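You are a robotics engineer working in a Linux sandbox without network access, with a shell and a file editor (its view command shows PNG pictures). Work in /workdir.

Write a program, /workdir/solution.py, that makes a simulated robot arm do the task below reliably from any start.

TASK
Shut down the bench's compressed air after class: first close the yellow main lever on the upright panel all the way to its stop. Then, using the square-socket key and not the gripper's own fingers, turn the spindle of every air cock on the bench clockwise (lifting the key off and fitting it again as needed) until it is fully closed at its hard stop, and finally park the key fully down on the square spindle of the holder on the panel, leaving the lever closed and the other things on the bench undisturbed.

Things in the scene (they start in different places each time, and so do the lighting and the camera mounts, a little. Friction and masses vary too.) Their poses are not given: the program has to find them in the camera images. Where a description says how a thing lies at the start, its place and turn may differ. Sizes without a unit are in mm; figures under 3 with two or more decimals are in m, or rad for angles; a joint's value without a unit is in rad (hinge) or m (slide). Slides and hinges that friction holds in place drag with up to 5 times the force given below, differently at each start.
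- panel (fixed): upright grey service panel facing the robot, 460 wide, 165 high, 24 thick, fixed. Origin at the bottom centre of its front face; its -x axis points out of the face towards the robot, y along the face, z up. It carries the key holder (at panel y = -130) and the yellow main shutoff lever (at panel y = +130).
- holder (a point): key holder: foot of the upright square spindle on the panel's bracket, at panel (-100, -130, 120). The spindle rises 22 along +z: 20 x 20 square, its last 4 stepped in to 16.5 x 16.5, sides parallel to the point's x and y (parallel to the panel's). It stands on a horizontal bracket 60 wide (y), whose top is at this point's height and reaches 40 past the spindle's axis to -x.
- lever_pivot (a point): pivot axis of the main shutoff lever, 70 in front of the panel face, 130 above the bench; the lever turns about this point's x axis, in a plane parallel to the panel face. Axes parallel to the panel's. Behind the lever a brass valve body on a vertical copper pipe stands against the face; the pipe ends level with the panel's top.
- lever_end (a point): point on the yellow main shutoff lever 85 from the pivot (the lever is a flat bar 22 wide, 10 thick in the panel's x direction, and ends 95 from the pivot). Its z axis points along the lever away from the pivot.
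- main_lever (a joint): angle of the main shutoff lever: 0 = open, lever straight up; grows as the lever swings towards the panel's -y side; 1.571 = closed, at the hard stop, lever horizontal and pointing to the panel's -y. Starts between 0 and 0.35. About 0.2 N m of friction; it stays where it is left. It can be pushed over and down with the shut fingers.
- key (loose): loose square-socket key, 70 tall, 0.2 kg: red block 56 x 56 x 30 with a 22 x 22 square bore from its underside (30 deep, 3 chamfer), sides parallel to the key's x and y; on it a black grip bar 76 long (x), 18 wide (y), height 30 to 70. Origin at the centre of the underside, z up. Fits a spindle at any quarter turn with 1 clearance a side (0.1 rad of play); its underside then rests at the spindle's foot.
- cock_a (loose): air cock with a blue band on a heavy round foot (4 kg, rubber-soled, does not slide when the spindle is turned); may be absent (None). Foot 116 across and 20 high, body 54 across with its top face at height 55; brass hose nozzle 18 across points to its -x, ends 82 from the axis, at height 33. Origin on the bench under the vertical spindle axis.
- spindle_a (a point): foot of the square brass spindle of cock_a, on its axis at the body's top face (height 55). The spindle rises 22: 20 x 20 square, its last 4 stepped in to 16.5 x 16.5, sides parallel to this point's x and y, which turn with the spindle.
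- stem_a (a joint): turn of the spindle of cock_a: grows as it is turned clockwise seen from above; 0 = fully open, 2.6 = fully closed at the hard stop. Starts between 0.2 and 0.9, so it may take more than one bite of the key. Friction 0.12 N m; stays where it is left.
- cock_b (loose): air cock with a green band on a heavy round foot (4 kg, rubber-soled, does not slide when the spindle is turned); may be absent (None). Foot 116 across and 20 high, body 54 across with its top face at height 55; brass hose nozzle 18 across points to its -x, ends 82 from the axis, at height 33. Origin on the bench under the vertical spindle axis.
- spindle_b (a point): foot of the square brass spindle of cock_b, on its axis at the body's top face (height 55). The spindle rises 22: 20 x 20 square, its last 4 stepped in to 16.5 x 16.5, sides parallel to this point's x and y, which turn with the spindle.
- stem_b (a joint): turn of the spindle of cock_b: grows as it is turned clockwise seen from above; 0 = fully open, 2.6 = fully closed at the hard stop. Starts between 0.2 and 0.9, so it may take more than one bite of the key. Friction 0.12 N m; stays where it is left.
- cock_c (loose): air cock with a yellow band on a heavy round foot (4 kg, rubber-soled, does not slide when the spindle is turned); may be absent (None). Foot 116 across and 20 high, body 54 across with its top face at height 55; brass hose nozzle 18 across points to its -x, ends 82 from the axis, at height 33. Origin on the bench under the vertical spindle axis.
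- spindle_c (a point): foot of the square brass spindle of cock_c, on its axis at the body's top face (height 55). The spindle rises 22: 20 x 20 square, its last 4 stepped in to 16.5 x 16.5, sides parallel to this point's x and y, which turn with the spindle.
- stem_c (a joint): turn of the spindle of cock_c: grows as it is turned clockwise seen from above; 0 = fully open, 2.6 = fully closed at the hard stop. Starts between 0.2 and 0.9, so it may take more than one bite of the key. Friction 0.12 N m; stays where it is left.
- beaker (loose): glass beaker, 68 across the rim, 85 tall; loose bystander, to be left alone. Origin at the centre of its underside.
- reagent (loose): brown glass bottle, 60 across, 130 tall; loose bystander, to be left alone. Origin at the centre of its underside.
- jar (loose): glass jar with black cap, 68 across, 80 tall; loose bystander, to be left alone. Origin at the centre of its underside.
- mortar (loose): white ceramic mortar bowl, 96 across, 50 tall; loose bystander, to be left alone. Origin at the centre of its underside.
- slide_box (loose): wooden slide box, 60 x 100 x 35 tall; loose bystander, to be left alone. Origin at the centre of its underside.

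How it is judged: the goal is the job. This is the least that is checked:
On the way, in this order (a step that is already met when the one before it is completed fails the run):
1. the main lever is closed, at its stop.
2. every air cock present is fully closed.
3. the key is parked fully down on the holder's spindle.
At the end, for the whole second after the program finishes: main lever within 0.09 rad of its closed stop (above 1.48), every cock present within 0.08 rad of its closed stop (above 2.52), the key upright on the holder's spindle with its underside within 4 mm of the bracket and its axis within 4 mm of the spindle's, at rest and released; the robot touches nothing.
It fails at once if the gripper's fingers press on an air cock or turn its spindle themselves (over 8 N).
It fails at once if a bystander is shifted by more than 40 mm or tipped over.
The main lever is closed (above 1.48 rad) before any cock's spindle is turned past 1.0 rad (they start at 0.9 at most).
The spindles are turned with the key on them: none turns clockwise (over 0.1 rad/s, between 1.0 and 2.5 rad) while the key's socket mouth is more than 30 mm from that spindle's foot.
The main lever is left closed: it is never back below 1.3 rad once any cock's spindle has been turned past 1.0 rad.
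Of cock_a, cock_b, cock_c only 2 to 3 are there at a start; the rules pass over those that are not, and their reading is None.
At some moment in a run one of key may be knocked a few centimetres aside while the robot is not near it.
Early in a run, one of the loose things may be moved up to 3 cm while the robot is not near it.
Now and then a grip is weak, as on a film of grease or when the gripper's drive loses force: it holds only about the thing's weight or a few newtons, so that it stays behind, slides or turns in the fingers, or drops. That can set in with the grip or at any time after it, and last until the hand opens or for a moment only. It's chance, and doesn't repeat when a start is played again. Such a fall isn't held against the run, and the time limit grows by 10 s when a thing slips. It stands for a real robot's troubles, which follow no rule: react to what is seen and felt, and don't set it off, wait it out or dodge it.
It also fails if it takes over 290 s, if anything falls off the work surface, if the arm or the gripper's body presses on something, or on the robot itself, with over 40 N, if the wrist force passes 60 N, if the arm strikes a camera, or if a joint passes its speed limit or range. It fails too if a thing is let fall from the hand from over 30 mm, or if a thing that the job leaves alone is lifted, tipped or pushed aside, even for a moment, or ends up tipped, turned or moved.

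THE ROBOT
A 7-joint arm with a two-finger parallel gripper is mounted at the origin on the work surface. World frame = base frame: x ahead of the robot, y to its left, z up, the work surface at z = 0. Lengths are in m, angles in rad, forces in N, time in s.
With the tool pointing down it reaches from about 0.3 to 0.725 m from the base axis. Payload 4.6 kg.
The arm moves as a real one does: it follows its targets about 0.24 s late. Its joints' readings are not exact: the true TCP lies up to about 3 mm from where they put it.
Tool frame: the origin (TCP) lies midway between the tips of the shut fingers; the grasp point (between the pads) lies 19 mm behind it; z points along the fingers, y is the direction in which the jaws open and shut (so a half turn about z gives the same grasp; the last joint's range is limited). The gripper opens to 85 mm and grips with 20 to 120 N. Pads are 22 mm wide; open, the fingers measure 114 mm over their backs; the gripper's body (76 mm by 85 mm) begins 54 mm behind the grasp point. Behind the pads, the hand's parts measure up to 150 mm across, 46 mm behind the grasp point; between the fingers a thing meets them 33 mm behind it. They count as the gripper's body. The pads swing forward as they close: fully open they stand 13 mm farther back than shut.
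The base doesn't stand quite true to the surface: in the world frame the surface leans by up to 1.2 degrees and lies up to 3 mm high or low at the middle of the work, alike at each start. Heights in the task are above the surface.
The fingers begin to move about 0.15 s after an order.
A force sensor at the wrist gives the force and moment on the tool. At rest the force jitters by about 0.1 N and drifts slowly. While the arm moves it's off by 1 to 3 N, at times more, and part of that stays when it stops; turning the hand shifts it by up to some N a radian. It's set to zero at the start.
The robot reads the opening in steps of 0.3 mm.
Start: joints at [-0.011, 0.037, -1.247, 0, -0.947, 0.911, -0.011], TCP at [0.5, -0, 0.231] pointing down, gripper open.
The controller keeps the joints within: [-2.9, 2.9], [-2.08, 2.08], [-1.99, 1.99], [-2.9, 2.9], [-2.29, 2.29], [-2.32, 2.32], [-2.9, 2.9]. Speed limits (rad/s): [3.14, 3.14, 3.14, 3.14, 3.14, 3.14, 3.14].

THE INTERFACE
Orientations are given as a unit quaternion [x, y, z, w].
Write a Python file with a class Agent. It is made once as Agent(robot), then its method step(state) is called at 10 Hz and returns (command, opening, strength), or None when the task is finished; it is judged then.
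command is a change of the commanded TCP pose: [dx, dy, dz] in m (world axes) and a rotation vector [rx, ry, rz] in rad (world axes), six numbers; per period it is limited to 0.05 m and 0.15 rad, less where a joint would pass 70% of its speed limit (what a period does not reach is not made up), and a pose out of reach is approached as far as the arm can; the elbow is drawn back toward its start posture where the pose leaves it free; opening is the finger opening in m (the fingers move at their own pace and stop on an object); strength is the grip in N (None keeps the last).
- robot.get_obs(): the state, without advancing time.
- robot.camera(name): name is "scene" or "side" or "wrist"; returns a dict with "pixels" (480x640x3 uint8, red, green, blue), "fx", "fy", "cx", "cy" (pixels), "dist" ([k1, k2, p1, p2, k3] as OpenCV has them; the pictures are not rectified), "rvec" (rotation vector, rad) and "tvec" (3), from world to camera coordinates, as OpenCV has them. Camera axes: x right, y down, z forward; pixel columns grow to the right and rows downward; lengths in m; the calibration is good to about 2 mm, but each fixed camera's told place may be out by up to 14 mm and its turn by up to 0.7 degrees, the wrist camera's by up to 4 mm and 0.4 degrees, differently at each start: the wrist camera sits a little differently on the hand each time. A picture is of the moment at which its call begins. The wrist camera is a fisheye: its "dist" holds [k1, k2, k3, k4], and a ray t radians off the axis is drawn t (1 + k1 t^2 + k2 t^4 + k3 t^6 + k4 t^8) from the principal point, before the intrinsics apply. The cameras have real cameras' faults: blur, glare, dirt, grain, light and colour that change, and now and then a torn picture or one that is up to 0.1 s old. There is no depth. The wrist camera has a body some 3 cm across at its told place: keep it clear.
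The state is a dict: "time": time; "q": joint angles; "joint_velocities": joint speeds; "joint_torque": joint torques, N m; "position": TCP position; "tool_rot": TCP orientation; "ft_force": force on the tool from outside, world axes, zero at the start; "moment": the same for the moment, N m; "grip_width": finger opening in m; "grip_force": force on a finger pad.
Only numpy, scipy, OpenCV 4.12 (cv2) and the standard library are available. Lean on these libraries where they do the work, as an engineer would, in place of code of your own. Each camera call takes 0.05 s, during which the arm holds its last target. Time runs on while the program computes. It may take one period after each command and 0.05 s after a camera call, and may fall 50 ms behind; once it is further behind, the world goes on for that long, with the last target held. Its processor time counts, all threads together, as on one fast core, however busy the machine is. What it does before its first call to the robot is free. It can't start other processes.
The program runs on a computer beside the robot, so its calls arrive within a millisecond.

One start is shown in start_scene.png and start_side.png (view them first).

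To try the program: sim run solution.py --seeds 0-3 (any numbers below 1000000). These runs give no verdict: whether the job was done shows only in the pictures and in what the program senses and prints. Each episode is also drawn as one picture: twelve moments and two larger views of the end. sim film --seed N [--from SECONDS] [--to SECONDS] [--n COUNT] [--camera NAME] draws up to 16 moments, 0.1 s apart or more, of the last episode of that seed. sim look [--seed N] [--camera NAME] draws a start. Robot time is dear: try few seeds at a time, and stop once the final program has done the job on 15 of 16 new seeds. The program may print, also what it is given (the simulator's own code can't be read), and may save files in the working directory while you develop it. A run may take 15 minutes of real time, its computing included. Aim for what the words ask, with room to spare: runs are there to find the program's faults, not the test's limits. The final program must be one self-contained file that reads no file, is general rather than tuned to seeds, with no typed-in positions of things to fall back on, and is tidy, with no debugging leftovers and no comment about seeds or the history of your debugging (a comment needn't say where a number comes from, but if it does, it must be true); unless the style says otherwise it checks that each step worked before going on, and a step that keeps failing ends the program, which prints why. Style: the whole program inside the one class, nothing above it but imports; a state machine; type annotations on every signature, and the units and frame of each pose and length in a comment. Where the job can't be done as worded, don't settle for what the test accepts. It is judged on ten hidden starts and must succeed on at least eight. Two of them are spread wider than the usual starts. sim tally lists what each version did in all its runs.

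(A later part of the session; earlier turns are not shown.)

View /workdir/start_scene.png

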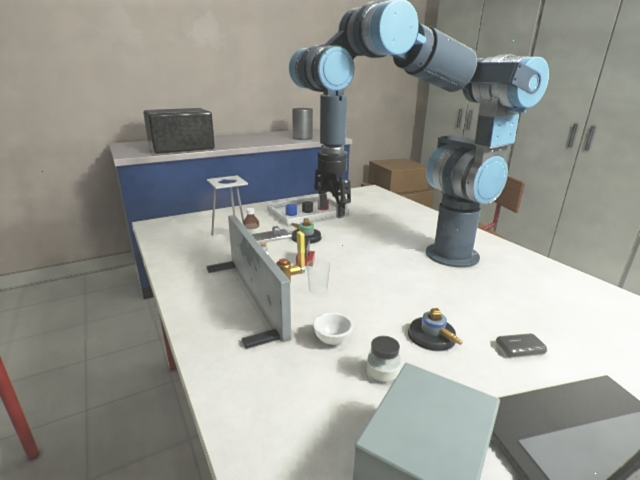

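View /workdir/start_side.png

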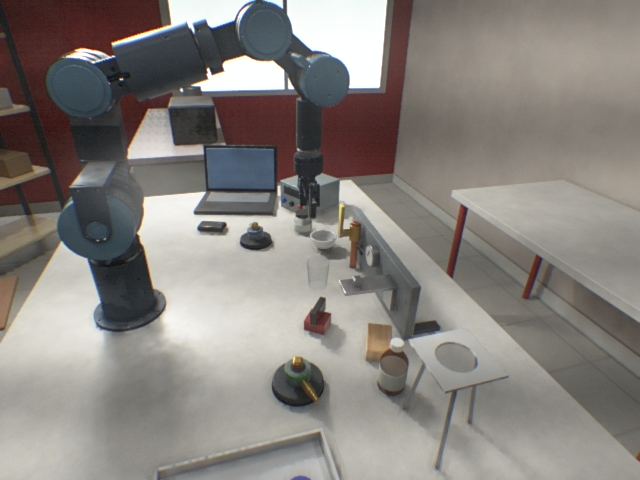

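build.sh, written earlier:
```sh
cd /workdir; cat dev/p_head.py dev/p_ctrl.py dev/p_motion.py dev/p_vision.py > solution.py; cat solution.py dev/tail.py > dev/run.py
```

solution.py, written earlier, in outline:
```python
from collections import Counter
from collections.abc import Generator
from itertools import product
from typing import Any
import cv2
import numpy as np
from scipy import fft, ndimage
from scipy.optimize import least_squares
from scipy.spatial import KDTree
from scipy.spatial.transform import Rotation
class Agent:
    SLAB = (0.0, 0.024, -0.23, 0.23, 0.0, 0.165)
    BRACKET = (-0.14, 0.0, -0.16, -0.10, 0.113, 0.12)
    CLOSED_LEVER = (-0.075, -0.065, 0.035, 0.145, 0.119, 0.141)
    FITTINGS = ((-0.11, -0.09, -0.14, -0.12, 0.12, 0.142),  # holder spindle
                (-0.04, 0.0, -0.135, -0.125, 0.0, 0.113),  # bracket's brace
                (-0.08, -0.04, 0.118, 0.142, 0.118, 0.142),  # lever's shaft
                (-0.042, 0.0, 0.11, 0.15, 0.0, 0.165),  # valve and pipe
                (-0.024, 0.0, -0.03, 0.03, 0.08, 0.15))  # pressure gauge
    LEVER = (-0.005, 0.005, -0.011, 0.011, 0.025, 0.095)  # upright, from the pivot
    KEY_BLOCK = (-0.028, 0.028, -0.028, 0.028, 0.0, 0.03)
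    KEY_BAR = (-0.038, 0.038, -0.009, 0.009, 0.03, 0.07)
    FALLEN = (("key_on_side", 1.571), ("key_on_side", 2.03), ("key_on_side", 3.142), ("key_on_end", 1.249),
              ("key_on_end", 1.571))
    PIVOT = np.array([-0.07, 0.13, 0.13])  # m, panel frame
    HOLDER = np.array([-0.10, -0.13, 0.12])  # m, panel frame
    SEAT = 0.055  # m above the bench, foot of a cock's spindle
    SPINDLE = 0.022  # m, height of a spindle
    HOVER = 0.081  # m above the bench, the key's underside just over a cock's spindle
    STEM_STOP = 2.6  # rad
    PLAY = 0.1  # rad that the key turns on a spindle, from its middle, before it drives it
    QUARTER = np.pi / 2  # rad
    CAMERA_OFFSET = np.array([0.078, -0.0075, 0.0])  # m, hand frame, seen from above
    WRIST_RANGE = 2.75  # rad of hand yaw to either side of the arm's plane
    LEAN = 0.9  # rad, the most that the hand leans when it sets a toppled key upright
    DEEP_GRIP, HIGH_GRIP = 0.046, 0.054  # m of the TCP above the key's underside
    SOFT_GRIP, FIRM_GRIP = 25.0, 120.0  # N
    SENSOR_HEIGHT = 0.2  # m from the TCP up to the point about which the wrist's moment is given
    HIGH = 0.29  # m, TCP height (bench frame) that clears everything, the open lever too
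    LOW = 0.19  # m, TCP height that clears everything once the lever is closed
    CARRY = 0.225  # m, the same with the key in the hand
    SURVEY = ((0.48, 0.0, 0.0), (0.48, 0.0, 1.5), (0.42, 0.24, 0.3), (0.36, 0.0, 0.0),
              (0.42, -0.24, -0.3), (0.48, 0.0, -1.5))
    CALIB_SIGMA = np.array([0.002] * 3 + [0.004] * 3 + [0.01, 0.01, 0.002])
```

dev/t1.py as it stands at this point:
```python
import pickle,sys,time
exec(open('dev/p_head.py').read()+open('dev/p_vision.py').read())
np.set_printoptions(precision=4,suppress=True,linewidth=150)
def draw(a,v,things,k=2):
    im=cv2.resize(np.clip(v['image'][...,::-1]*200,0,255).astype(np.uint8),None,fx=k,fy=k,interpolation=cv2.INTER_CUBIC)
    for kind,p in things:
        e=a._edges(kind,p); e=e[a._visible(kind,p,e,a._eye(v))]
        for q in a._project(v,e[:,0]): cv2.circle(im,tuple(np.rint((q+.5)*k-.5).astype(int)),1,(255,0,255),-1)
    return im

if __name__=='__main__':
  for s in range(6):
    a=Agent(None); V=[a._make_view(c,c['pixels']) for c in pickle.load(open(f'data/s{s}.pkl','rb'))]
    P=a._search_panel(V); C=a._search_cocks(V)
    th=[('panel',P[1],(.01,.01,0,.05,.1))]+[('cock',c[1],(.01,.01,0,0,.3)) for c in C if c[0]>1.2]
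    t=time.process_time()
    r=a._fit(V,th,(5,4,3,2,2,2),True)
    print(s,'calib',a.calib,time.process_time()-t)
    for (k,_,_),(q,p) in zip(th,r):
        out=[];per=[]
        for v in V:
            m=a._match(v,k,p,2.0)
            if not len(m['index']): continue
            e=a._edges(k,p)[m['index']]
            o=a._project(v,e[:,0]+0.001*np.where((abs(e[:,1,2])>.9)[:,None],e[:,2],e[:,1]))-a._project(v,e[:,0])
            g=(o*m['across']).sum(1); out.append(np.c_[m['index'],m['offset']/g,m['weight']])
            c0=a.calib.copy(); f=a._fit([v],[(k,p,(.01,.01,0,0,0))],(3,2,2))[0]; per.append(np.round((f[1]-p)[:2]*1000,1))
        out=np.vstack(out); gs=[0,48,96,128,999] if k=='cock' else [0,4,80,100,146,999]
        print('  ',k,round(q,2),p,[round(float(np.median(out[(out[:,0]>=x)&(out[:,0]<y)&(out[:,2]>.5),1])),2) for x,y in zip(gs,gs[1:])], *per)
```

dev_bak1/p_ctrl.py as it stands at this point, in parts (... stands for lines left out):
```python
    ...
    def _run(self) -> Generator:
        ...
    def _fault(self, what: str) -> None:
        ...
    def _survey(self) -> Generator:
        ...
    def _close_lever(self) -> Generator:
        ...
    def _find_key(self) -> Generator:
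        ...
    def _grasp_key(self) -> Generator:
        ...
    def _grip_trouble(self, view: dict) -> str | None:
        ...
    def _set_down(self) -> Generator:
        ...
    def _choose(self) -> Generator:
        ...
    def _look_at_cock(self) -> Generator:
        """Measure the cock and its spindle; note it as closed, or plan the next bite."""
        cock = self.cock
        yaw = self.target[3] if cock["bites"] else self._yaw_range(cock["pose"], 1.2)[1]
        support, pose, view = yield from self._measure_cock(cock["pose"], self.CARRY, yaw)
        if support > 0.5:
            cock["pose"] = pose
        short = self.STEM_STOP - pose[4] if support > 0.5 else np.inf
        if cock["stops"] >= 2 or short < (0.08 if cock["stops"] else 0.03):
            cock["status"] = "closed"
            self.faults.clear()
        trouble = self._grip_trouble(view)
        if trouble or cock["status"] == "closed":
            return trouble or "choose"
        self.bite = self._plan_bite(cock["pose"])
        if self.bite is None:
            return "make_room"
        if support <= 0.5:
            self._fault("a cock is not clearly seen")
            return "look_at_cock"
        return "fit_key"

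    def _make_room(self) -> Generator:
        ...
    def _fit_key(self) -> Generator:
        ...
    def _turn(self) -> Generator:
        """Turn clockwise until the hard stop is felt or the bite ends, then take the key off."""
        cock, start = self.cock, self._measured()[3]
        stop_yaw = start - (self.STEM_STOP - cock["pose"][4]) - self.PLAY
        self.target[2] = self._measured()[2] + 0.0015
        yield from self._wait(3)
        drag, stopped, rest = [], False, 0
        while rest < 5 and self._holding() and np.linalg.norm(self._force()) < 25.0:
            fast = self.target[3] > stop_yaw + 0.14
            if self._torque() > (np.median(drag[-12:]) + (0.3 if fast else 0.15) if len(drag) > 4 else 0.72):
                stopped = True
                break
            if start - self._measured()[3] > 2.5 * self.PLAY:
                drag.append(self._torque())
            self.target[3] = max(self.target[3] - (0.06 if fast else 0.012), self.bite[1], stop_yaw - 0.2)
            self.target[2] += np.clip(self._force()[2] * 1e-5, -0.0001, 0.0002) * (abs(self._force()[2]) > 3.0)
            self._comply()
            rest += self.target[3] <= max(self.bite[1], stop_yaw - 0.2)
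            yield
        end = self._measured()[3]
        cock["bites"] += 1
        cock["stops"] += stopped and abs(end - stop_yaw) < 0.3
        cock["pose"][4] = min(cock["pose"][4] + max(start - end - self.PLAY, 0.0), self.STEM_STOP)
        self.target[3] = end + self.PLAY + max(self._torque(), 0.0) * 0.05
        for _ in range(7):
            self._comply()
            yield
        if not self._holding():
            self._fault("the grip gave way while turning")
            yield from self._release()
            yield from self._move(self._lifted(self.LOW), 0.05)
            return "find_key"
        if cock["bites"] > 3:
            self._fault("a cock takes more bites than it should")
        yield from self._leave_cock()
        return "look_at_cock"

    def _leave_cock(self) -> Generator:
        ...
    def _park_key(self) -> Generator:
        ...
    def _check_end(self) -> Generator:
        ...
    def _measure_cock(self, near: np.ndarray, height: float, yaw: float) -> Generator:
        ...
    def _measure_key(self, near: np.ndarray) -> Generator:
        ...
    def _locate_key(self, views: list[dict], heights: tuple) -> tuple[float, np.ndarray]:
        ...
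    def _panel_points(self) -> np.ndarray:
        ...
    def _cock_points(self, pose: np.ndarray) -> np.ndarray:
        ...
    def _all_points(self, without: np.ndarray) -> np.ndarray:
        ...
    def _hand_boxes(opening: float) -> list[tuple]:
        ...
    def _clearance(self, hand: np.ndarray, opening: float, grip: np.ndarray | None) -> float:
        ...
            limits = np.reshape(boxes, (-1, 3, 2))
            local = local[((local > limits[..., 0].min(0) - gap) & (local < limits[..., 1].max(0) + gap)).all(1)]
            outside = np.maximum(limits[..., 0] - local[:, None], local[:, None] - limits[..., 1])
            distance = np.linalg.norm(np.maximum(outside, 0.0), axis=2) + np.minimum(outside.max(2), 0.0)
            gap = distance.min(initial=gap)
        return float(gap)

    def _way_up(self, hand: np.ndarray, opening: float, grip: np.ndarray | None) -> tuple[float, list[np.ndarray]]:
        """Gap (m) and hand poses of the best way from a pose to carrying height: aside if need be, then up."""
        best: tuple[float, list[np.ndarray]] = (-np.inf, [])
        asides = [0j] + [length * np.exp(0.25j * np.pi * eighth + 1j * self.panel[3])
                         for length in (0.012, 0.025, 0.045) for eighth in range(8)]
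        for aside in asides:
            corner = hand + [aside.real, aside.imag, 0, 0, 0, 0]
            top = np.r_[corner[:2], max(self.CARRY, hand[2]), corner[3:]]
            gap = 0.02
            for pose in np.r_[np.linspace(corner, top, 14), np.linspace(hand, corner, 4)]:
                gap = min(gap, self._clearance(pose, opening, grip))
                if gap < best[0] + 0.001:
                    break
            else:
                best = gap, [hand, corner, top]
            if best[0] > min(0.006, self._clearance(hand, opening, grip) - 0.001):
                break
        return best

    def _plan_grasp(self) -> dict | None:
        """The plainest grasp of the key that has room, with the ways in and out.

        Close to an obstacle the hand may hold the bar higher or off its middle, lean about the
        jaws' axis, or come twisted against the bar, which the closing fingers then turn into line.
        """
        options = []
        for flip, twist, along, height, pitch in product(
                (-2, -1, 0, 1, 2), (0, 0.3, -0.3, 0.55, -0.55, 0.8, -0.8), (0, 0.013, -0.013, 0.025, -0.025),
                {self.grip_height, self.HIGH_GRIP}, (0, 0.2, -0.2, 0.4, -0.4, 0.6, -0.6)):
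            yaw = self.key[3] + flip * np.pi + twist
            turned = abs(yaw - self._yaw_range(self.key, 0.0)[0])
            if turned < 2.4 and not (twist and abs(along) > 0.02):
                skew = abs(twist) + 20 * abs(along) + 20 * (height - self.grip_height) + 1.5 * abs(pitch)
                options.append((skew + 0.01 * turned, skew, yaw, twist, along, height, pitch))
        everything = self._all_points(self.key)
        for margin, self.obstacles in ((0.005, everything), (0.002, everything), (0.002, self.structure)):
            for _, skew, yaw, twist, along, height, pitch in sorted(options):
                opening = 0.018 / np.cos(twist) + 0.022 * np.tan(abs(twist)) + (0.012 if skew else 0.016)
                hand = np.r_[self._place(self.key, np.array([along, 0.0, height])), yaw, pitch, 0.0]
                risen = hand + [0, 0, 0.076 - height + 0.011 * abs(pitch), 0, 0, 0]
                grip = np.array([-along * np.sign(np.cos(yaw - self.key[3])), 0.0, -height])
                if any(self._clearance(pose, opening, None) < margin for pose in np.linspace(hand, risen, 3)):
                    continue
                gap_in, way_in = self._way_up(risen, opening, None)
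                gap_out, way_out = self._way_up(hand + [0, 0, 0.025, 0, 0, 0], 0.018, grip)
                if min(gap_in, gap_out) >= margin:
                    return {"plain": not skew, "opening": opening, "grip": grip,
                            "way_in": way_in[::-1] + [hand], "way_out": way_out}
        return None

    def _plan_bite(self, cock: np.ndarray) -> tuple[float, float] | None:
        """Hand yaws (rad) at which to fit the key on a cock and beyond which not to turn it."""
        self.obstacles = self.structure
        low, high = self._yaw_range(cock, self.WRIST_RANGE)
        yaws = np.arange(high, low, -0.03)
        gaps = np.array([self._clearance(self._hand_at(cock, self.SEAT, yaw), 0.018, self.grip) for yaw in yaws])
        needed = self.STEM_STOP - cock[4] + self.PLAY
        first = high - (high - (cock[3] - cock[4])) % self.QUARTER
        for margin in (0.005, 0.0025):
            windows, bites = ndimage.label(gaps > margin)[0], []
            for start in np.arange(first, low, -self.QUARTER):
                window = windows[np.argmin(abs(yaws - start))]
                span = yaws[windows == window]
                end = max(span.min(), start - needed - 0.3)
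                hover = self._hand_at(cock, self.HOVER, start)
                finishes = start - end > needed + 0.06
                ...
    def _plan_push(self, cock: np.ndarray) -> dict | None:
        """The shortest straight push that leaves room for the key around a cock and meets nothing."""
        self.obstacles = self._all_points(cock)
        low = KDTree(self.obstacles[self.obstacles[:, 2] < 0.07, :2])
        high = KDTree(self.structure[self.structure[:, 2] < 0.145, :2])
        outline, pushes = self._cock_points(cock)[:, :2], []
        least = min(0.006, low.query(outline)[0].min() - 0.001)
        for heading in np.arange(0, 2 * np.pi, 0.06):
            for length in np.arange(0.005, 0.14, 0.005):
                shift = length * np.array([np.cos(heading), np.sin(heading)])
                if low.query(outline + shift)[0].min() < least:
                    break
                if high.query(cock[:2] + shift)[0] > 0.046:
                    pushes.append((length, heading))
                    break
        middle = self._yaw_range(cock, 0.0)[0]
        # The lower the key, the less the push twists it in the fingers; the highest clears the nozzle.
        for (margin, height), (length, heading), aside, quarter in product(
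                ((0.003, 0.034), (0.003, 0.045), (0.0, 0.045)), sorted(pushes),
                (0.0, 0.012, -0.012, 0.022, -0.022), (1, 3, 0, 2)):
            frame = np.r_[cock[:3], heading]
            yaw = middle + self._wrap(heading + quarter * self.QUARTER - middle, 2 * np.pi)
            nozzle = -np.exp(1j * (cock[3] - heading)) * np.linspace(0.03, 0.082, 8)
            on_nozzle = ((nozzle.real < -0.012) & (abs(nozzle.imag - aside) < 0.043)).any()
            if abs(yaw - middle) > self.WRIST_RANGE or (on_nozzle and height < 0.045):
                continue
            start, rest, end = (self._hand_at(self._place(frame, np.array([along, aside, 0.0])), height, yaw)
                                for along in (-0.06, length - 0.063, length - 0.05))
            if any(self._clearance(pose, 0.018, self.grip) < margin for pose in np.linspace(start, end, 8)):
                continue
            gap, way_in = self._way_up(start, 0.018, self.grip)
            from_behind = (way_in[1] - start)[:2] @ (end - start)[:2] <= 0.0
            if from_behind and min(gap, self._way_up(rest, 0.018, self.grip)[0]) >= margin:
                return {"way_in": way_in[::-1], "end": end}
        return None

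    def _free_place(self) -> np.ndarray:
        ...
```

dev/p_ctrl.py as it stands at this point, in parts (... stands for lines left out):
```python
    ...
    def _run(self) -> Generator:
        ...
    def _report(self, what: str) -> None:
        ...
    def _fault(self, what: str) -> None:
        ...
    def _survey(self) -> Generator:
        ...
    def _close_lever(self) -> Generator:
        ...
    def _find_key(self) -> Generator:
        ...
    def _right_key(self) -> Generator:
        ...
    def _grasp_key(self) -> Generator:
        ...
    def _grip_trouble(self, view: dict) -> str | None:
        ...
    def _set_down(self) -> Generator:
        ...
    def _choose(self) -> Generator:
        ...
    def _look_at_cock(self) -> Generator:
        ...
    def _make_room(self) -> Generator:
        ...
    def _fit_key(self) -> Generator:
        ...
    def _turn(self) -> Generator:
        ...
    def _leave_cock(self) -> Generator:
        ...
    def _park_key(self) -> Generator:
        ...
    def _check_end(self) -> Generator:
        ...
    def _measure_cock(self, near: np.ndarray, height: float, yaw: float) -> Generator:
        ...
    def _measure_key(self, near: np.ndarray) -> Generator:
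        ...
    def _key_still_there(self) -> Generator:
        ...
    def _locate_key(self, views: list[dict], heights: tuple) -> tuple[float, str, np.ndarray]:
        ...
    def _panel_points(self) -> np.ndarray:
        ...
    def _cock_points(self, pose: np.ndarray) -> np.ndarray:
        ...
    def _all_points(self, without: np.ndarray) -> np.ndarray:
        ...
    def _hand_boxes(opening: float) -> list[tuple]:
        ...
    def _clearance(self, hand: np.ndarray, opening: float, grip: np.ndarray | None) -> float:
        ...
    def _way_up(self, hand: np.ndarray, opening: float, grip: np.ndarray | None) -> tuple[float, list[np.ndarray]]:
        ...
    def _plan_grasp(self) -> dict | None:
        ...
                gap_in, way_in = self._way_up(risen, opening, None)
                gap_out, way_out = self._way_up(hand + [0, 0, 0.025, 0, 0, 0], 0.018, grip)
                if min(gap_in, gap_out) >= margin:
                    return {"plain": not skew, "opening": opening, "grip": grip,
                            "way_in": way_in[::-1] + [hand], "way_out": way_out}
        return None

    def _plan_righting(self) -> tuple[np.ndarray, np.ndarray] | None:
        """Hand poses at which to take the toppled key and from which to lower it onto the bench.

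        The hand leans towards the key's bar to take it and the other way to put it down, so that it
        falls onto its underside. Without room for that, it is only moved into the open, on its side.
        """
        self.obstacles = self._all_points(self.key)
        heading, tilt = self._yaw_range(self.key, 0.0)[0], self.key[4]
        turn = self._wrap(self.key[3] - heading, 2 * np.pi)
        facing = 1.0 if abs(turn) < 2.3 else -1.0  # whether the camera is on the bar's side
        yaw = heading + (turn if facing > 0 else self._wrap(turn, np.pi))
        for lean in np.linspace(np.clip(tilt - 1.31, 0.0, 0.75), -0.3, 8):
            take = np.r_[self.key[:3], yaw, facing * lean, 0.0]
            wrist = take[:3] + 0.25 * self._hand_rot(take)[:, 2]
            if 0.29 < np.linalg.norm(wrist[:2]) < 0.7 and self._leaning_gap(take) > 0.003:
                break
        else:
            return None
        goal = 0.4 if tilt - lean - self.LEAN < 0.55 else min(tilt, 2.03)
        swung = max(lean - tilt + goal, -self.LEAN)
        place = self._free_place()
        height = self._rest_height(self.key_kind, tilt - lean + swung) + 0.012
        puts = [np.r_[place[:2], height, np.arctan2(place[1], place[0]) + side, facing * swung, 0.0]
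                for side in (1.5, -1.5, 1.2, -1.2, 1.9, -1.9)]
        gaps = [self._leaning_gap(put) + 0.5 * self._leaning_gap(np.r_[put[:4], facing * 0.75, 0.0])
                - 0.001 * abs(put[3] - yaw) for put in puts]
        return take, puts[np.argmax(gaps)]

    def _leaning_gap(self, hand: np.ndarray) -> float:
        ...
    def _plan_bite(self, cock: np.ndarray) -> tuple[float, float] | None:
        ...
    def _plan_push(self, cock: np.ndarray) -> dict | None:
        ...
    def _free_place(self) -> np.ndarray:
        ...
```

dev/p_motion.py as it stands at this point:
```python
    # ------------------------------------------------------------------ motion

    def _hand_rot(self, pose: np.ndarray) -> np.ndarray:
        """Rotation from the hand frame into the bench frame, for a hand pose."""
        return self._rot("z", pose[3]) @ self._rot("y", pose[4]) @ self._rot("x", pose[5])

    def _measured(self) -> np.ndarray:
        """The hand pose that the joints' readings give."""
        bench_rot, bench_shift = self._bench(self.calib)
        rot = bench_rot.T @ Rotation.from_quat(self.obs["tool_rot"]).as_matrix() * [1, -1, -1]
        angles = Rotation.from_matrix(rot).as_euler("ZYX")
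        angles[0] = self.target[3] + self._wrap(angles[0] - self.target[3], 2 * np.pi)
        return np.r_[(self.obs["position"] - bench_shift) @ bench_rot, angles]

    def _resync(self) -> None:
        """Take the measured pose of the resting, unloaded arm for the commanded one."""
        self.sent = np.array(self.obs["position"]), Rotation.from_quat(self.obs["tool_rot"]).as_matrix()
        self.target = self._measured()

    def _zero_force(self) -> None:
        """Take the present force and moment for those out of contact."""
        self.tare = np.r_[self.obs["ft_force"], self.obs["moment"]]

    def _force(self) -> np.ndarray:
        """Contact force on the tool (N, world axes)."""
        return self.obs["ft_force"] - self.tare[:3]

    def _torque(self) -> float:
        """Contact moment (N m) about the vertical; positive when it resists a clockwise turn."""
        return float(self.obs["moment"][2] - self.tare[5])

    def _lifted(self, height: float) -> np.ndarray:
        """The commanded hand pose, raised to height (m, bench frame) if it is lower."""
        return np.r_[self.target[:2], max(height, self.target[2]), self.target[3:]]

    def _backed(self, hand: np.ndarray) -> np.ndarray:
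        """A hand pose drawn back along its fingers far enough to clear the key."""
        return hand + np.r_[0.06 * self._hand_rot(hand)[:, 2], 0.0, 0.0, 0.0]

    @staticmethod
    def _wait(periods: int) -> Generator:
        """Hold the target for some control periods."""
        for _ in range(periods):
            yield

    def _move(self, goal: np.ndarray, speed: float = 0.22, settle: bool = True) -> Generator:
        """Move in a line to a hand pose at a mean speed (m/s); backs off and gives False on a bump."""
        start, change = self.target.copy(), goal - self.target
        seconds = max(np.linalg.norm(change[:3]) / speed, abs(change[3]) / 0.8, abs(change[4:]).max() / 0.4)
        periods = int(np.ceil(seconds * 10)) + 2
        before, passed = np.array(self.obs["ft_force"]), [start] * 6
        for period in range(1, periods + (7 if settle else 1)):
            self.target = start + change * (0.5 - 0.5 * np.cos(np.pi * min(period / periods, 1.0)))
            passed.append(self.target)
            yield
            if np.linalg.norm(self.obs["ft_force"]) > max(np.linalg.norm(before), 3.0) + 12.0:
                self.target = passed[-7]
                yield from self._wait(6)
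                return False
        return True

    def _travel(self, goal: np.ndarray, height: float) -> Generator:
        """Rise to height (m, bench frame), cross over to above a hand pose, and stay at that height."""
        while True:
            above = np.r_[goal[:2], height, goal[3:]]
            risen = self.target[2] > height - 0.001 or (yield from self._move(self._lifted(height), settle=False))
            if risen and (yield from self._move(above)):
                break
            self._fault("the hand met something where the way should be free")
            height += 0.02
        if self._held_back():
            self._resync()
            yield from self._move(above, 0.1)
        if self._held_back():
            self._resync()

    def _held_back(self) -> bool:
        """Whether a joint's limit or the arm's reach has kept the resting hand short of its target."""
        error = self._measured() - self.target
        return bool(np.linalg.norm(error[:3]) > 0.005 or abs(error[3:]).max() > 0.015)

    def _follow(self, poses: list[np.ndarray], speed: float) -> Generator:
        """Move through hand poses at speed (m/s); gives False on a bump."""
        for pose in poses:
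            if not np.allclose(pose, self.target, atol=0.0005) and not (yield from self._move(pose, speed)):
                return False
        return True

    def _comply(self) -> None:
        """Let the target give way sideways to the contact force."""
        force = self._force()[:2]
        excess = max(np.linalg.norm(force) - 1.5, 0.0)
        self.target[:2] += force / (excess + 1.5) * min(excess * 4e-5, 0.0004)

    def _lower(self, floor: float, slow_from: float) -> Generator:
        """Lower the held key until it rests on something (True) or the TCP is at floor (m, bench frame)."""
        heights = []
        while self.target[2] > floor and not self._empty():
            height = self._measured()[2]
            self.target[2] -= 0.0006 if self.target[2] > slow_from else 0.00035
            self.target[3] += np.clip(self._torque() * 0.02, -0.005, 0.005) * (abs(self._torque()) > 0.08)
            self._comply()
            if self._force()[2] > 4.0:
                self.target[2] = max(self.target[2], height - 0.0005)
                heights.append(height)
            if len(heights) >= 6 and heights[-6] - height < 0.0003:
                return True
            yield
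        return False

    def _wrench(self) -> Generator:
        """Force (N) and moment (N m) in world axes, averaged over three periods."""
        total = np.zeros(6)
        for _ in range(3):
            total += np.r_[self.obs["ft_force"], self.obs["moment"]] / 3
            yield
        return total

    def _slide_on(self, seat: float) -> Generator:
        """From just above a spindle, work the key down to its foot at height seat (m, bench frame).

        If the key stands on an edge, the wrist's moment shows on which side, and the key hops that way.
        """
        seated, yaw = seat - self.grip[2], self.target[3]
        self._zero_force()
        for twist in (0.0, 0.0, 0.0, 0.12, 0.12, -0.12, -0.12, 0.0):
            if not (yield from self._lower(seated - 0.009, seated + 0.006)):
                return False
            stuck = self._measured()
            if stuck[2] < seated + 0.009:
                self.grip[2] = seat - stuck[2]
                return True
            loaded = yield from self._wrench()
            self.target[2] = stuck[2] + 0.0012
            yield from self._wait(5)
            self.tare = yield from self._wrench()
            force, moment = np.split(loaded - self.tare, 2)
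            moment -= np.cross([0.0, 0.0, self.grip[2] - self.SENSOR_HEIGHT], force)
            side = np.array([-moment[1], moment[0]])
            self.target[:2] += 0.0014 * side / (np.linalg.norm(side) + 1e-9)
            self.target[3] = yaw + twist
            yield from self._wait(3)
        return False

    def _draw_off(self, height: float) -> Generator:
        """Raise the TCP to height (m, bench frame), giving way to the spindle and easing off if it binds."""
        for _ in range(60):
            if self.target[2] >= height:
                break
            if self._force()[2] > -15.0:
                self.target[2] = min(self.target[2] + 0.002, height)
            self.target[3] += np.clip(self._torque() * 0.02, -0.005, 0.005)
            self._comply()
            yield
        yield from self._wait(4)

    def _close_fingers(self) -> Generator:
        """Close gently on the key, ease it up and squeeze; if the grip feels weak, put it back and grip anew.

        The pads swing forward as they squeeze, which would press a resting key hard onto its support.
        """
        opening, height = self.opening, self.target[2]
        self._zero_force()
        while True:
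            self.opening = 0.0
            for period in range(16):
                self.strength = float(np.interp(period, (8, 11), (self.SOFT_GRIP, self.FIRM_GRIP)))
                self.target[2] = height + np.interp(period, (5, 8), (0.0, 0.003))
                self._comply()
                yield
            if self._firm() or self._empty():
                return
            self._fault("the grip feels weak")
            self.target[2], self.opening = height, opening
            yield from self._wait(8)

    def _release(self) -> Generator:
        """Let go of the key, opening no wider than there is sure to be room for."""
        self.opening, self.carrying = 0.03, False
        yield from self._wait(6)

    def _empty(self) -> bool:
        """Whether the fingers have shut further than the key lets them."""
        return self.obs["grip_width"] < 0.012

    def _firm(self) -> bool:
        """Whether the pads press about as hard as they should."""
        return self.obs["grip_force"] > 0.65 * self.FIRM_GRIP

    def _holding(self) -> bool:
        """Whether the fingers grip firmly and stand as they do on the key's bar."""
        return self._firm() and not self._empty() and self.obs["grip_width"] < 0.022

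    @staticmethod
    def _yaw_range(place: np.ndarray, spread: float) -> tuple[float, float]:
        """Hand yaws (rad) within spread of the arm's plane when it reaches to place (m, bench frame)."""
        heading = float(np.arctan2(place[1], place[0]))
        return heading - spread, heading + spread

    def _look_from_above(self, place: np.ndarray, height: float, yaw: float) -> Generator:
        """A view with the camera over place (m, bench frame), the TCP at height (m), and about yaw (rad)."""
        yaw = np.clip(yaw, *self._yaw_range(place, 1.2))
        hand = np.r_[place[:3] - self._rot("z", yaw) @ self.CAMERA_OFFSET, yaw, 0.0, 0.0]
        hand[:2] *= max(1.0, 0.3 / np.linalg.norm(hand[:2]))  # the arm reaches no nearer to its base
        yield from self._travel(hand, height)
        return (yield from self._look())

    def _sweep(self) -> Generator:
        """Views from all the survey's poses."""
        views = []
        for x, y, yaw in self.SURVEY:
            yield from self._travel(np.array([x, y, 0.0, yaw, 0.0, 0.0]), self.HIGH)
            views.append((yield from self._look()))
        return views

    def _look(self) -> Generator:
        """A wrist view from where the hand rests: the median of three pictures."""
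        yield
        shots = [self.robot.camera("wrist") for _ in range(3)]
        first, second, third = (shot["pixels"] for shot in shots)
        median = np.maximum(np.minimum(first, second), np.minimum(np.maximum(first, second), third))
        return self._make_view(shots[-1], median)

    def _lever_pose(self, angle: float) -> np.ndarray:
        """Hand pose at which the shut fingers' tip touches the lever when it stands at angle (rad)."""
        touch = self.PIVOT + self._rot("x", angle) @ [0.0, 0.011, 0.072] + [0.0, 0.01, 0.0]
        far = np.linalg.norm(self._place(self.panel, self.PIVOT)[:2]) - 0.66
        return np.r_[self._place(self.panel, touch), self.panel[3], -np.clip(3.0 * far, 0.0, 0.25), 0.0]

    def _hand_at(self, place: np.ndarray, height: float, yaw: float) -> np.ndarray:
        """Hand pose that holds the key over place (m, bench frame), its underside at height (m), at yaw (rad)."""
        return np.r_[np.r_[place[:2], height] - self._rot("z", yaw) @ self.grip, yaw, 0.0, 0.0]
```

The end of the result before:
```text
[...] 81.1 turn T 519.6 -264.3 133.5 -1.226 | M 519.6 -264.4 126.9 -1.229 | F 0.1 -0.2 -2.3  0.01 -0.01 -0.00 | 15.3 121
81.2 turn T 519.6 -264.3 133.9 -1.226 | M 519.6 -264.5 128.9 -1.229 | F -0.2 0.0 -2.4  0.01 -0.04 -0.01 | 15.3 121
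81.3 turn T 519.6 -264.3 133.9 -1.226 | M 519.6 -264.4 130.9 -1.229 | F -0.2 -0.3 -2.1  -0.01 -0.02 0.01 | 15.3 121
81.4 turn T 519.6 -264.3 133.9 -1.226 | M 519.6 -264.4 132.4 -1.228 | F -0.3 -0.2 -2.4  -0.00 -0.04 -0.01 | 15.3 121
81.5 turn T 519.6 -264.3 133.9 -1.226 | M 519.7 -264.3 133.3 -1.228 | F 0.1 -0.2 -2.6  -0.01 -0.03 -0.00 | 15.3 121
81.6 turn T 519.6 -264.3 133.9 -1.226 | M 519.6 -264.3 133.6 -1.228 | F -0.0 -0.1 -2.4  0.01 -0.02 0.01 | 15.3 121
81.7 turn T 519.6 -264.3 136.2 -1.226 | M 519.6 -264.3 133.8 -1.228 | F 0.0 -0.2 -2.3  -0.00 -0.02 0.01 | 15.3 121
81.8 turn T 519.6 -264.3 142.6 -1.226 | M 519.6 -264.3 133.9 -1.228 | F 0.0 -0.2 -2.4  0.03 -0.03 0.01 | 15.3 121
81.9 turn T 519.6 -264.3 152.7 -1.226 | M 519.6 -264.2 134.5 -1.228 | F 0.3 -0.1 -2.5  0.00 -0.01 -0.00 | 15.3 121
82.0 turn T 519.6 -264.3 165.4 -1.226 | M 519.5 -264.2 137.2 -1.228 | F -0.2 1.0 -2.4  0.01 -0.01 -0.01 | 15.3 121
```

```bash
cd /workdir && python3 - <<'E'
import pickle,glob,os,numpy as np,itertools
for f in sorted(glob.glob('data/r_*.pkl'),key=os.path.getmtime)[-36:]:
    log=pickle.load(open(f,'rb'))[1]; o=[]
    for tag,g in itertools.groupby(log,lambda l:l[1]):
        g=list(g)
        if tag=='turn' and len(g)>30:
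            M=np.array([l[4][5] for l in g]); o.append('%.2f/%.3f'%(np.median(M[12:28]),M[12:28].std()))
    if o: print(f[-10:],o)
log=pickle.load(open('data/r_220421370933.pkl','rb'))[1]
for i in range(380,len(log)-10,10): print('%.0f %s z%.0f sd %.2f'%(log[i][0],log[i][1][:5],log[i][3][2]*1e3,np.std([l[4][5] for l in log[i:i+10]])),end=' | ')
E
python3 - <<'E'
import pickle,numpy as np,cv2
sh=pickle.load(open('/workdir/data/r_220421367642.pkl','rb'))[0]
ims=[cv2.resize(s['pixels'][100:310,200:440,::-1],None,fx=3,fy=3,interpolation=cv2.INTER_CUBIC) for s in [sh[0]]+sh[-3:]]
cv2.imwrite('/workdir/m0.png',np.vstack([np.hstack(ims[:2]),np.hstack(ims[2:])]))
E
```

View /workdir/m0.png

```text
245155.pkl ['0.46/0.008', '0.34/0.011']
245154.pkl ['0.35/0.043', '0.47/0.012', '0.53/0.005']
245156.pkl ['0.39/0.011', '0.87/0.334', '0.89/0.336', '0.80/0.292', '0.84/0.344', '0.83/0.350', '0.83/0.317', '0.83/0.318', '0.86/0.308', '0.81/0.299', '0.91/0.342', '0.87/0.331']
245159.pkl ['0.22/0.016', '0.24/0.009', '0.39/0.017', '0.88/0.300', '0.87/0.323', '0.81/0.344', '0.91/0.337', '0.86/0.316']
125165.pkl ['0.32/0.037', '0.04/0.176', '0.37/0.014']
125045.pkl ['0.31/0.046']
125044.pkl ['0.19/0.043', '0.42/0.032', '0.43/0.028']
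090050.pkl ['0.51/0.012']
130322.pkl ['0.31/0.067']
154328.pkl ['0.23/0.073', '0.20/0.146', '0.36/0.060']
944759.pkl ['0.28/0.059', '0.27/0.064']
747494.pkl ['0.28/0.070', '0.24/0.071']
883975.pkl ['0.48/0.056', '0.49/0.118', '0.49/0.045']
763475.pkl ['0.19/0.012', '0.44/0.010', '0.42/0.008', '0.42/0.013']
354927.pkl ['0.21/0.092', '0.20/0.090']
300029.pkl ['0.53/0.059', '0.21/0.013', '0.24/0.077']
301366.pkl ['0.45/0.065', '0.41/0.009', '0.45/0.006']
032881.pkl ['0.33/0.023', '0.17/0.013', '0.48/0.018']
776309.pkl ['0.31/0.047', '0.52/0.008']
361482.pkl ['0.30/0.054', '0.25/0.015']
493537.pkl ['0.20/0.011', '0.11/0.074', '0.42/0.060']
516644.pkl ['0.13/0.083', '0.14/0.085', '0.39/0.054']
516912.pkl ['0.28/0.072', '0.48/0.009', '0.43/0.012']
370933.pkl ['0.15/0.140', '0.11/0.206']
42 grasp z46 sd 0.01 | 43 grasp z50 sd 0.01 | 44 grasp z68 sd 0.01 | 45 grasp z71 sd 0.01 | 46 grasp z121 sd 0.02 | 47 grasp z224 sd 0.02 | 48 look_ z225 sd 0.01 | 49 look_ z225 sd 0.01 | 50 fit_k z225 sd 0.01 | 51 fit_k z211 sd 0.02 | 52 fit_k z140 sd 0.02 | 53 fit_k z129 sd 0.01 | 54 fit_k z125 sd 0.23 | 55 fit_k z119 sd 0.25 | 56 fit_k z113 sd 0.23 | 57 fit_k z108 sd 0.19 | 58 turn z108 sd 0.17 | 59 turn z109 sd 0.13 | 60 turn z109 sd 0.15 | 61 turn z109 sd 0.14 | 62 turn z109 sd 0.25 | 63 turn z115 sd 0.01 | 64 turn z133 sd 0.01 | 65 turn z190 sd 0.01 | 66 look_ z225 sd 0.01 | 67 fit_k z225 sd 0.01 | 68 fit_k z222 sd 0.01 | 69 fit_k z147 sd 0.01 | 70 fit_k z137 sd 0.01 | 71 fit_k z133 sd 0.01 | 72 fit_k z127 sd 0.20 | 73 fit_k z121 sd 0.21 | 74 fit_k z115 sd 0.22 | 75 fit_k z111 sd 0.22 | 76 fit_k z108 sd 0.21 | 77 turn z109 sd 0.17 | 78 turn z110 sd 0.21 | 79 turn z110 sd 0.21 | 80 turn z115 sd 0.21 | 81 turn z133 sd 0.01 | 82 turn z190 sd 0.01 |
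```

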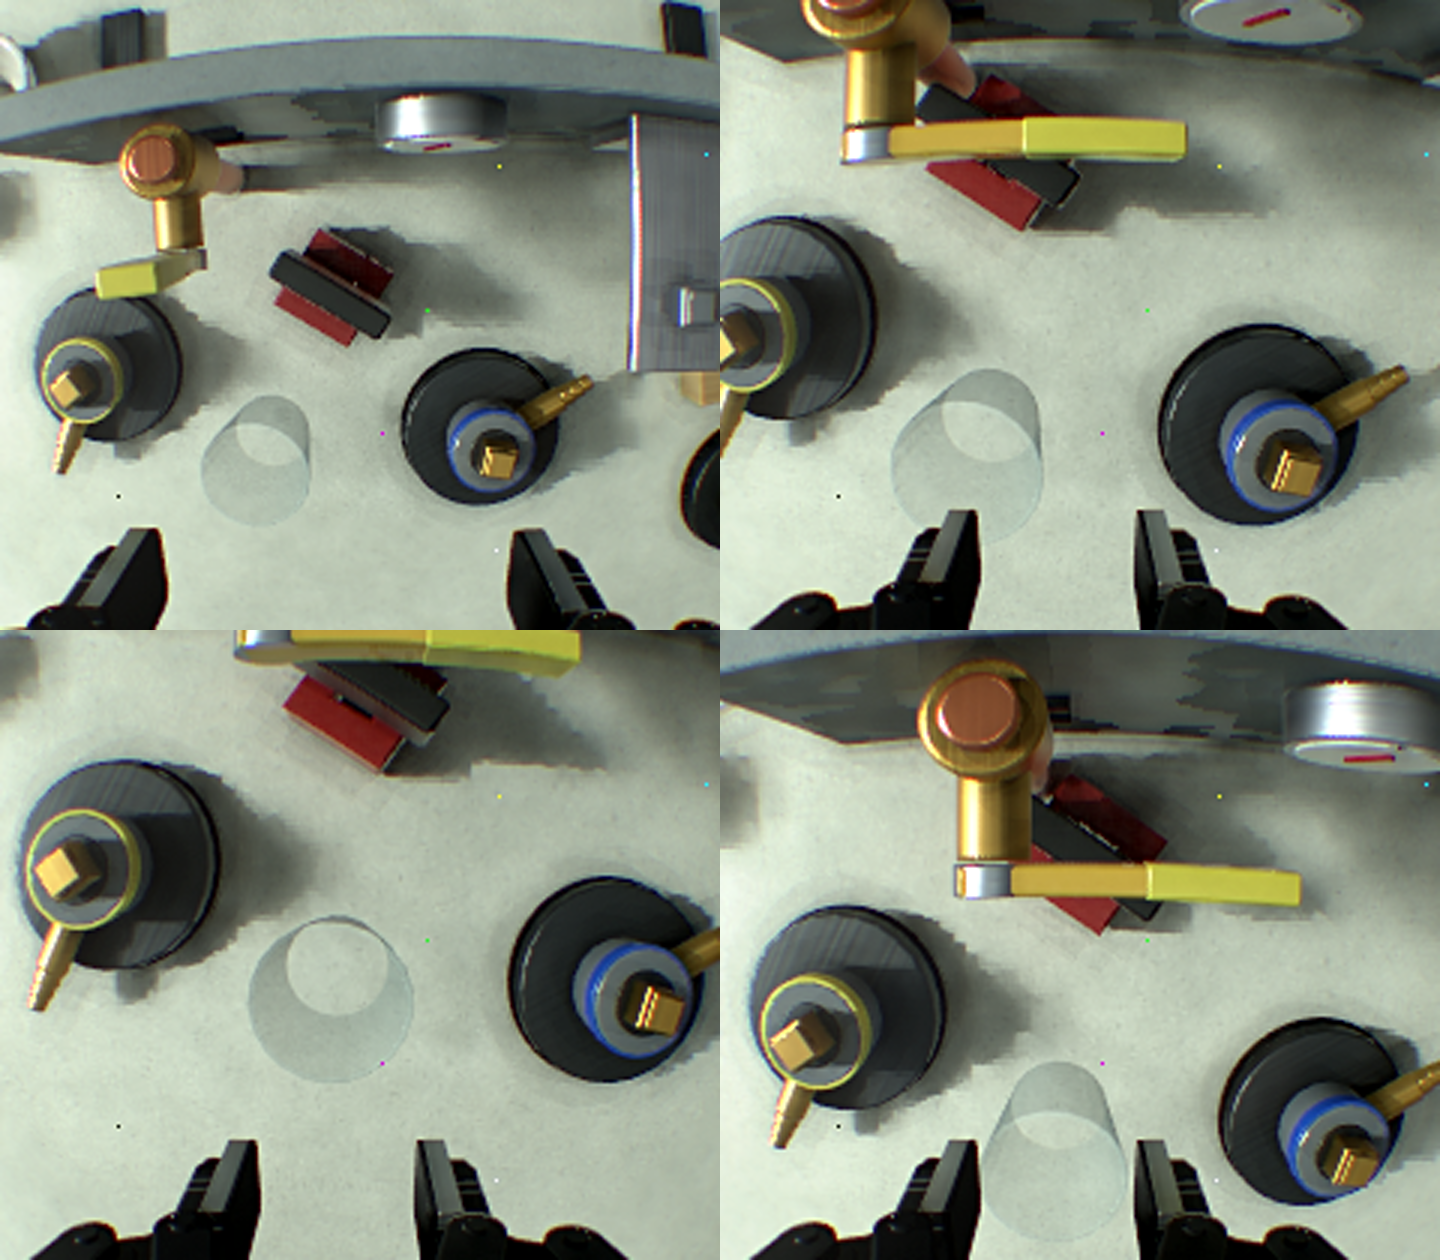

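```bash
cd /workdir && nproc && cat > dev/t12.py <<'E'
import pickle,sys,time,numpy as np
sys.path.insert(0,'.')
from solution import Agent
from multiprocessing import Pool
np.set_printoptions(precision=3,suppress=True,linewidth=200)
st=pickle.load(open('data/state.pkl','rb')); st.pop('views')
def mk():
    A=Agent(None); A.__dict__.update(st); return A
def one(a):
    A=mk(); A.cocks=[]; A.bystanders=np.zeros((0,3))
    A.key=np.r_[A._place(A.panel,np.array([a[0],a[1],0])),A.panel[3]+a[2],0]
    t=time.process_time(); p=A._plan_grasp(); t=time.process_time()-t
    return ('#' if p is None else '.' if p['plain'] else str(int(abs(p['way_in'][-1][4])*10+.5)//2)),t
if __name__=='__main__':
    A=mk(); t=time.time(); p=A._plan_grasp(); print(p,time.time()-t)
    xs=(-.06,-.08,-.10,-.12,-.14,-.16); ys=np.arange(-.2,.201,.025); yw=(0,.5,1.0,1.57,2.1,2.6)
    R=Pool().map(one,[(x,y,w) for x in xs for y in ys for w in yw],4); c=np.array([r[0] for r in R]).reshape(len(xs),len(ys),-1)
    print('      '+' '.join('%6.3f'%y for y in ys))
    for x,row in zip(xs,c): print('%.2f'%x,' '.join(''.join(r) for r in row))
    print((c=='#').mean(),np.percentile([r[1] for r in R],[50,90,100]))
E
export OMP_NUM_THREADS=1 OPENBLAS_NUM_THREADS=1; time python3 dev/t12.py
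```

```text
4
None 3.480975389480591
      -0.200 -0.175 -0.150 -0.125 -0.100 -0.075 -0.050 -0.025 -0.000  0.025  0.050  0.075  0.100  0.125  0.150  0.175  0.200
-0.06 31013# #223## ###### ###### ###### #####3 2####2 1102## 222### 322### ###### ###### ###### ###### ###### 3##### 123100
-0.08 300001 #20033 ###### ###### ####2# #20002 300.01 010011 110133 111333 132333 233#33 333##3 3##333 23#222 231011 000..0
-0.10 210001 #22022 ###### ###### ##202# 321022 110.01 00.0.0 000011 000121 012321 013322 112333 112331 122111 121101 010...
-0.12 221001 320022 3#3### ###### 3#2012 321012 110.01 0....0 ...000 ..0110 .02210 011210 111220 111310 102101 1000.0 .0....
-0.14 000001 020023 021133 023332 032000 021000 010..0 0..... ....0. ...00. ...00. .0000. 00010. 00010. 0.0000 0.0..0 ......
-0.16 00.001 001021 000122 002320 012010 000000 .00..0 ...... ...... ...... ...... ...... ...... ...... ...... ...... ......
0.20588235294117646 [ 0.183  3.73  19.121]

real	3m36.980s
user	13m48.033s
sys	0m0.314s
```

```bash
cd /workdir && python3 - <<'E'
def sub(f,a,b,n=1):
    s=open(f).read(); assert s.count(a)>=1,(f,a); open(f,'w').write(s.replace(a,b) if n==0 else s.replace(a,b,n))
c='dev/p_ctrl.py'; m='dev/p_motion.py'; h='dev/p_head.py'; v='dev/p_vision.py'
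s=open(c).read()
a=s.index('        options = []\n        for flip'); b=s.index('    def _plan_righting')
s=s[:a]+'''        options = []
        for flip, twist, along, height, pitch in product(
                (-2, -1, 0, 1, 2), (0, 0.3, -0.3, 0.55, -0.55, 0.8, -0.8), (0, 0.013, -0.013, 0.025, -0.025),
                {self.grip_height, self.HIGH_GRIP}, np.arange(-6, 6) * 0.2):
            hand = np.r_[self._place(self.key, np.array([along, 0.0, height])),
                         self.key[3] + flip * np.pi + twist, pitch, 0.0]
            turned = abs(hand[3] - self._yaw_range(self.key, 0.0)[0])
            if turned < 2.4:
                skew = abs(twist) + 20 * abs(along) + 20 * (height - self.grip_height) + 1.5 * abs(pitch)
                options.append((skew + 0.01 * turned, skew, hand))
        self.obstacles = self._all_points(self.key)
        bar = self._place(self.key, self._box_edges(self.KEY_BAR, 0.002)[:, 0])
        lift = 0.025 if self.key[2] > 0.04 else 0.006  # off a spindle, or off the bench
        best, enough = None, 0.002
        for index in np.argsort([option[0] for option in options]):
            _, skew, hand = options[index]
            local = (bar - hand[:3]) @ self._hand_rot(hand)
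            between = local[(abs(local[:, 0]) < 0.013) & (local[:, 2] > -0.002)]
            opening = 2 * abs(between[:, 1]).max() + (0.012 if skew else 0.016)
            if opening > 0.08 or between[:, 2].max() > 0.045 or (skew and not self._in_reach(hand)):
                continue
            rise = self.key[2] + 0.076 - hand[2] + 0.011 * abs(hand[4])
            backed = self._backed(hand, rise / np.cos(hand[4]))
            gap = self._gap(np.linspace(hand, backed, 4), opening, None, enough)
            if gap < enough:
                continue
            grip = (self.key[:3] - hand[:3]) @ self._rot("z", hand[3])
            grip[:2] = np.copysign(np.hypot(*grip[:2]), grip[0]), 0.0
            gap_in, way_in = self._way_up(backed, opening, None, enough)
            if gap_in < enough:
                continue
            gap_out, way_out = self._way_up(hand + [0, 0, lift, 0, 0, 0], 0.018, grip, enough)
            if gap_out >= enough:
                best = {"plain": not skew, "opening": opening, "grip": grip,
                        "way_in": way_in[::-1] + [hand], "way_out": way_out}
                enough = 0.005
                if min(gap, gap_in, gap_out) >= enough:
                    break
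        return best

'''+s[b:]
a=s.index('    def _way_up'); b=s.index('    def _plan_grasp')
s=s[:a]+'''    def _gap(self, poses: np.ndarray, opening: float, grip: np.ndarray | None, enough: float) -> float:
        """Least clearance (m) over hand poses; the search ends at the first that has less than enough (m)."""
        gap = 0.02
        for pose in poses:
            gap = min(gap, self._clearance(pose, opening, grip))
            if gap < enough:
                break
        return gap

    def _way_up(self, hand: np.ndarray, opening: float, grip: np.ndarray | None,
                enough: float = -1.0) -> tuple[float, list[np.ndarray]]:
        """Gap (m) and hand poses of the best way from a pose to carrying height: aside if need be, then up.

        Ways with less of a gap than enough (m) are passed over.
        """
        best: tuple[float, list[np.ndarray]] = (-np.inf, [])
        ample = min(0.006, self._clearance(hand, opening, grip) - 0.001)
        asides = [0j] + [length * np.exp(0.25j * np.pi * eighth + 1j * self.panel[3])
                         for length in (0.012, 0.025, 0.045, 0.075) for eighth in range(8)]
        for aside in asides:
            corner = hand + [aside.real, aside.imag, 0, 0, 0, 0]
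            top = np.r_[corner[:2], max(self.CARRY, hand[2]), corner[3:]]
            gap = self._gap(np.r_[np.linspace(corner, top, 14), np.linspace(hand, corner, 6)], opening, grip, enough)
            if gap >= enough:
                best, enough = (gap, [hand, corner, top]), gap + 0.001
                if gap > ample:
                    break
        return best

    def _in_reach(self, hand: np.ndarray) -> bool:
        """Whether the arm's wrist can get to where a leaning hand needs it."""
        return 0.28 < np.linalg.norm(self._backed(hand, 0.25)[:2]) < 0.72

'''+s[b:]
open(c,'w').write(s)
sub(c,'''            wrist = take[:3] + 0.25 * self._hand_rot(take)[:, 2]
            if 0.29 < np.linalg.norm(wrist[:2]) < 0.7 and''','''            if self._in_reach(take) and''')
sub(m,'''    def _backed(self, hand: np.ndarray) -> np.ndarray:
        """A hand pose drawn back along its fingers far enough to clear the key."""
        return hand + np.r_[0.06 *''','''    def _backed(self, hand: np.ndarray, distance: float = 0.06) -> np.ndarray:
        """A hand pose drawn back along its fingers by distance (m)."""
        return hand + np.r_[distance *''')
sub(c,'''                if any(self._clearance(pose, 0.018, self.grip) < margin for pose in np.linspace(start, end, 8)):'''[4:],'''            if self._gap(np.linspace(start, end, 8), 0.018, self.grip, margin) < margin:''')
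# chatter-proof stop
sub(c,'''            if self._torque() > (np.median(drag[-12:]) + (0.3 if fast else 0.15) if len(drag) > 4 else 0.72):
''','''            limit = 0.72
            if len(drag) > 4:  # a spindle may rattle in the socket, so the limit allows for the drag's spread
                limit = np.median(drag[-12:]) + max(0.15, 2.5 * np.std(drag[-14:-2])) + 0.15 * fast
            if self._torque() > limit:
''')
sub(c,'''short < (0.08 if cock["stops"] else 0.03)''','''short < (0.05 if cock["stops"] else 0.015)''')
E
sh dev/build.sh; sed -i 's/ys=np.arange(-.2,.201,.025)/ys=np.arange(-.2,.176,.025)/; s/xs=(-.06,-.08,-.10,-.12,-.14,-.16)/xs=(-.06,-.08,-.10,-.12,-.14)/' dev/t12.py
export OMP_NUM_THREADS=1 OPENBLAS_NUM_THREADS=1; time python3 dev/t12.py
```

```text
None 3.377624988555908
      -0.200 -0.175 -0.150 -0.125 -0.100 -0.075 -0.050 -0.025 -0.000  0.025  0.050  0.075  0.100  0.125  0.150  0.175
-0.06 310126 5422## #335## ###### ####56 56#655 60#654 230264 113266 222363 344443 444544 434#44 4####4 45##32 445510
-0.08 200001 522016 543236 66#466 562023 362003 500.00 010021 110133 111144 132444 234432 225433 226332 234211 221011
-0.10 210001 432022 443235 444334 461023 311022 110.01 00.0.0 000011 000121 022322 013422 113333 112231 122111 121101
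-0.12 221001 222032 222222 234333 223022 221012 110.01 0....0 ...000 ..0020 .02210 012310 111220 111310 102101 1000.0
-0.14 000001 020032 022222 022322 023000 021000 010..0 0..... ....0. ...00. ...00. .0000. 00010. 00000. 0.0000 0.0..0
0.052083333333333336 [ 0.387  2.82  15.287]

real	2m25.207s
user	9m25.839s
sys	0m0.253s
```

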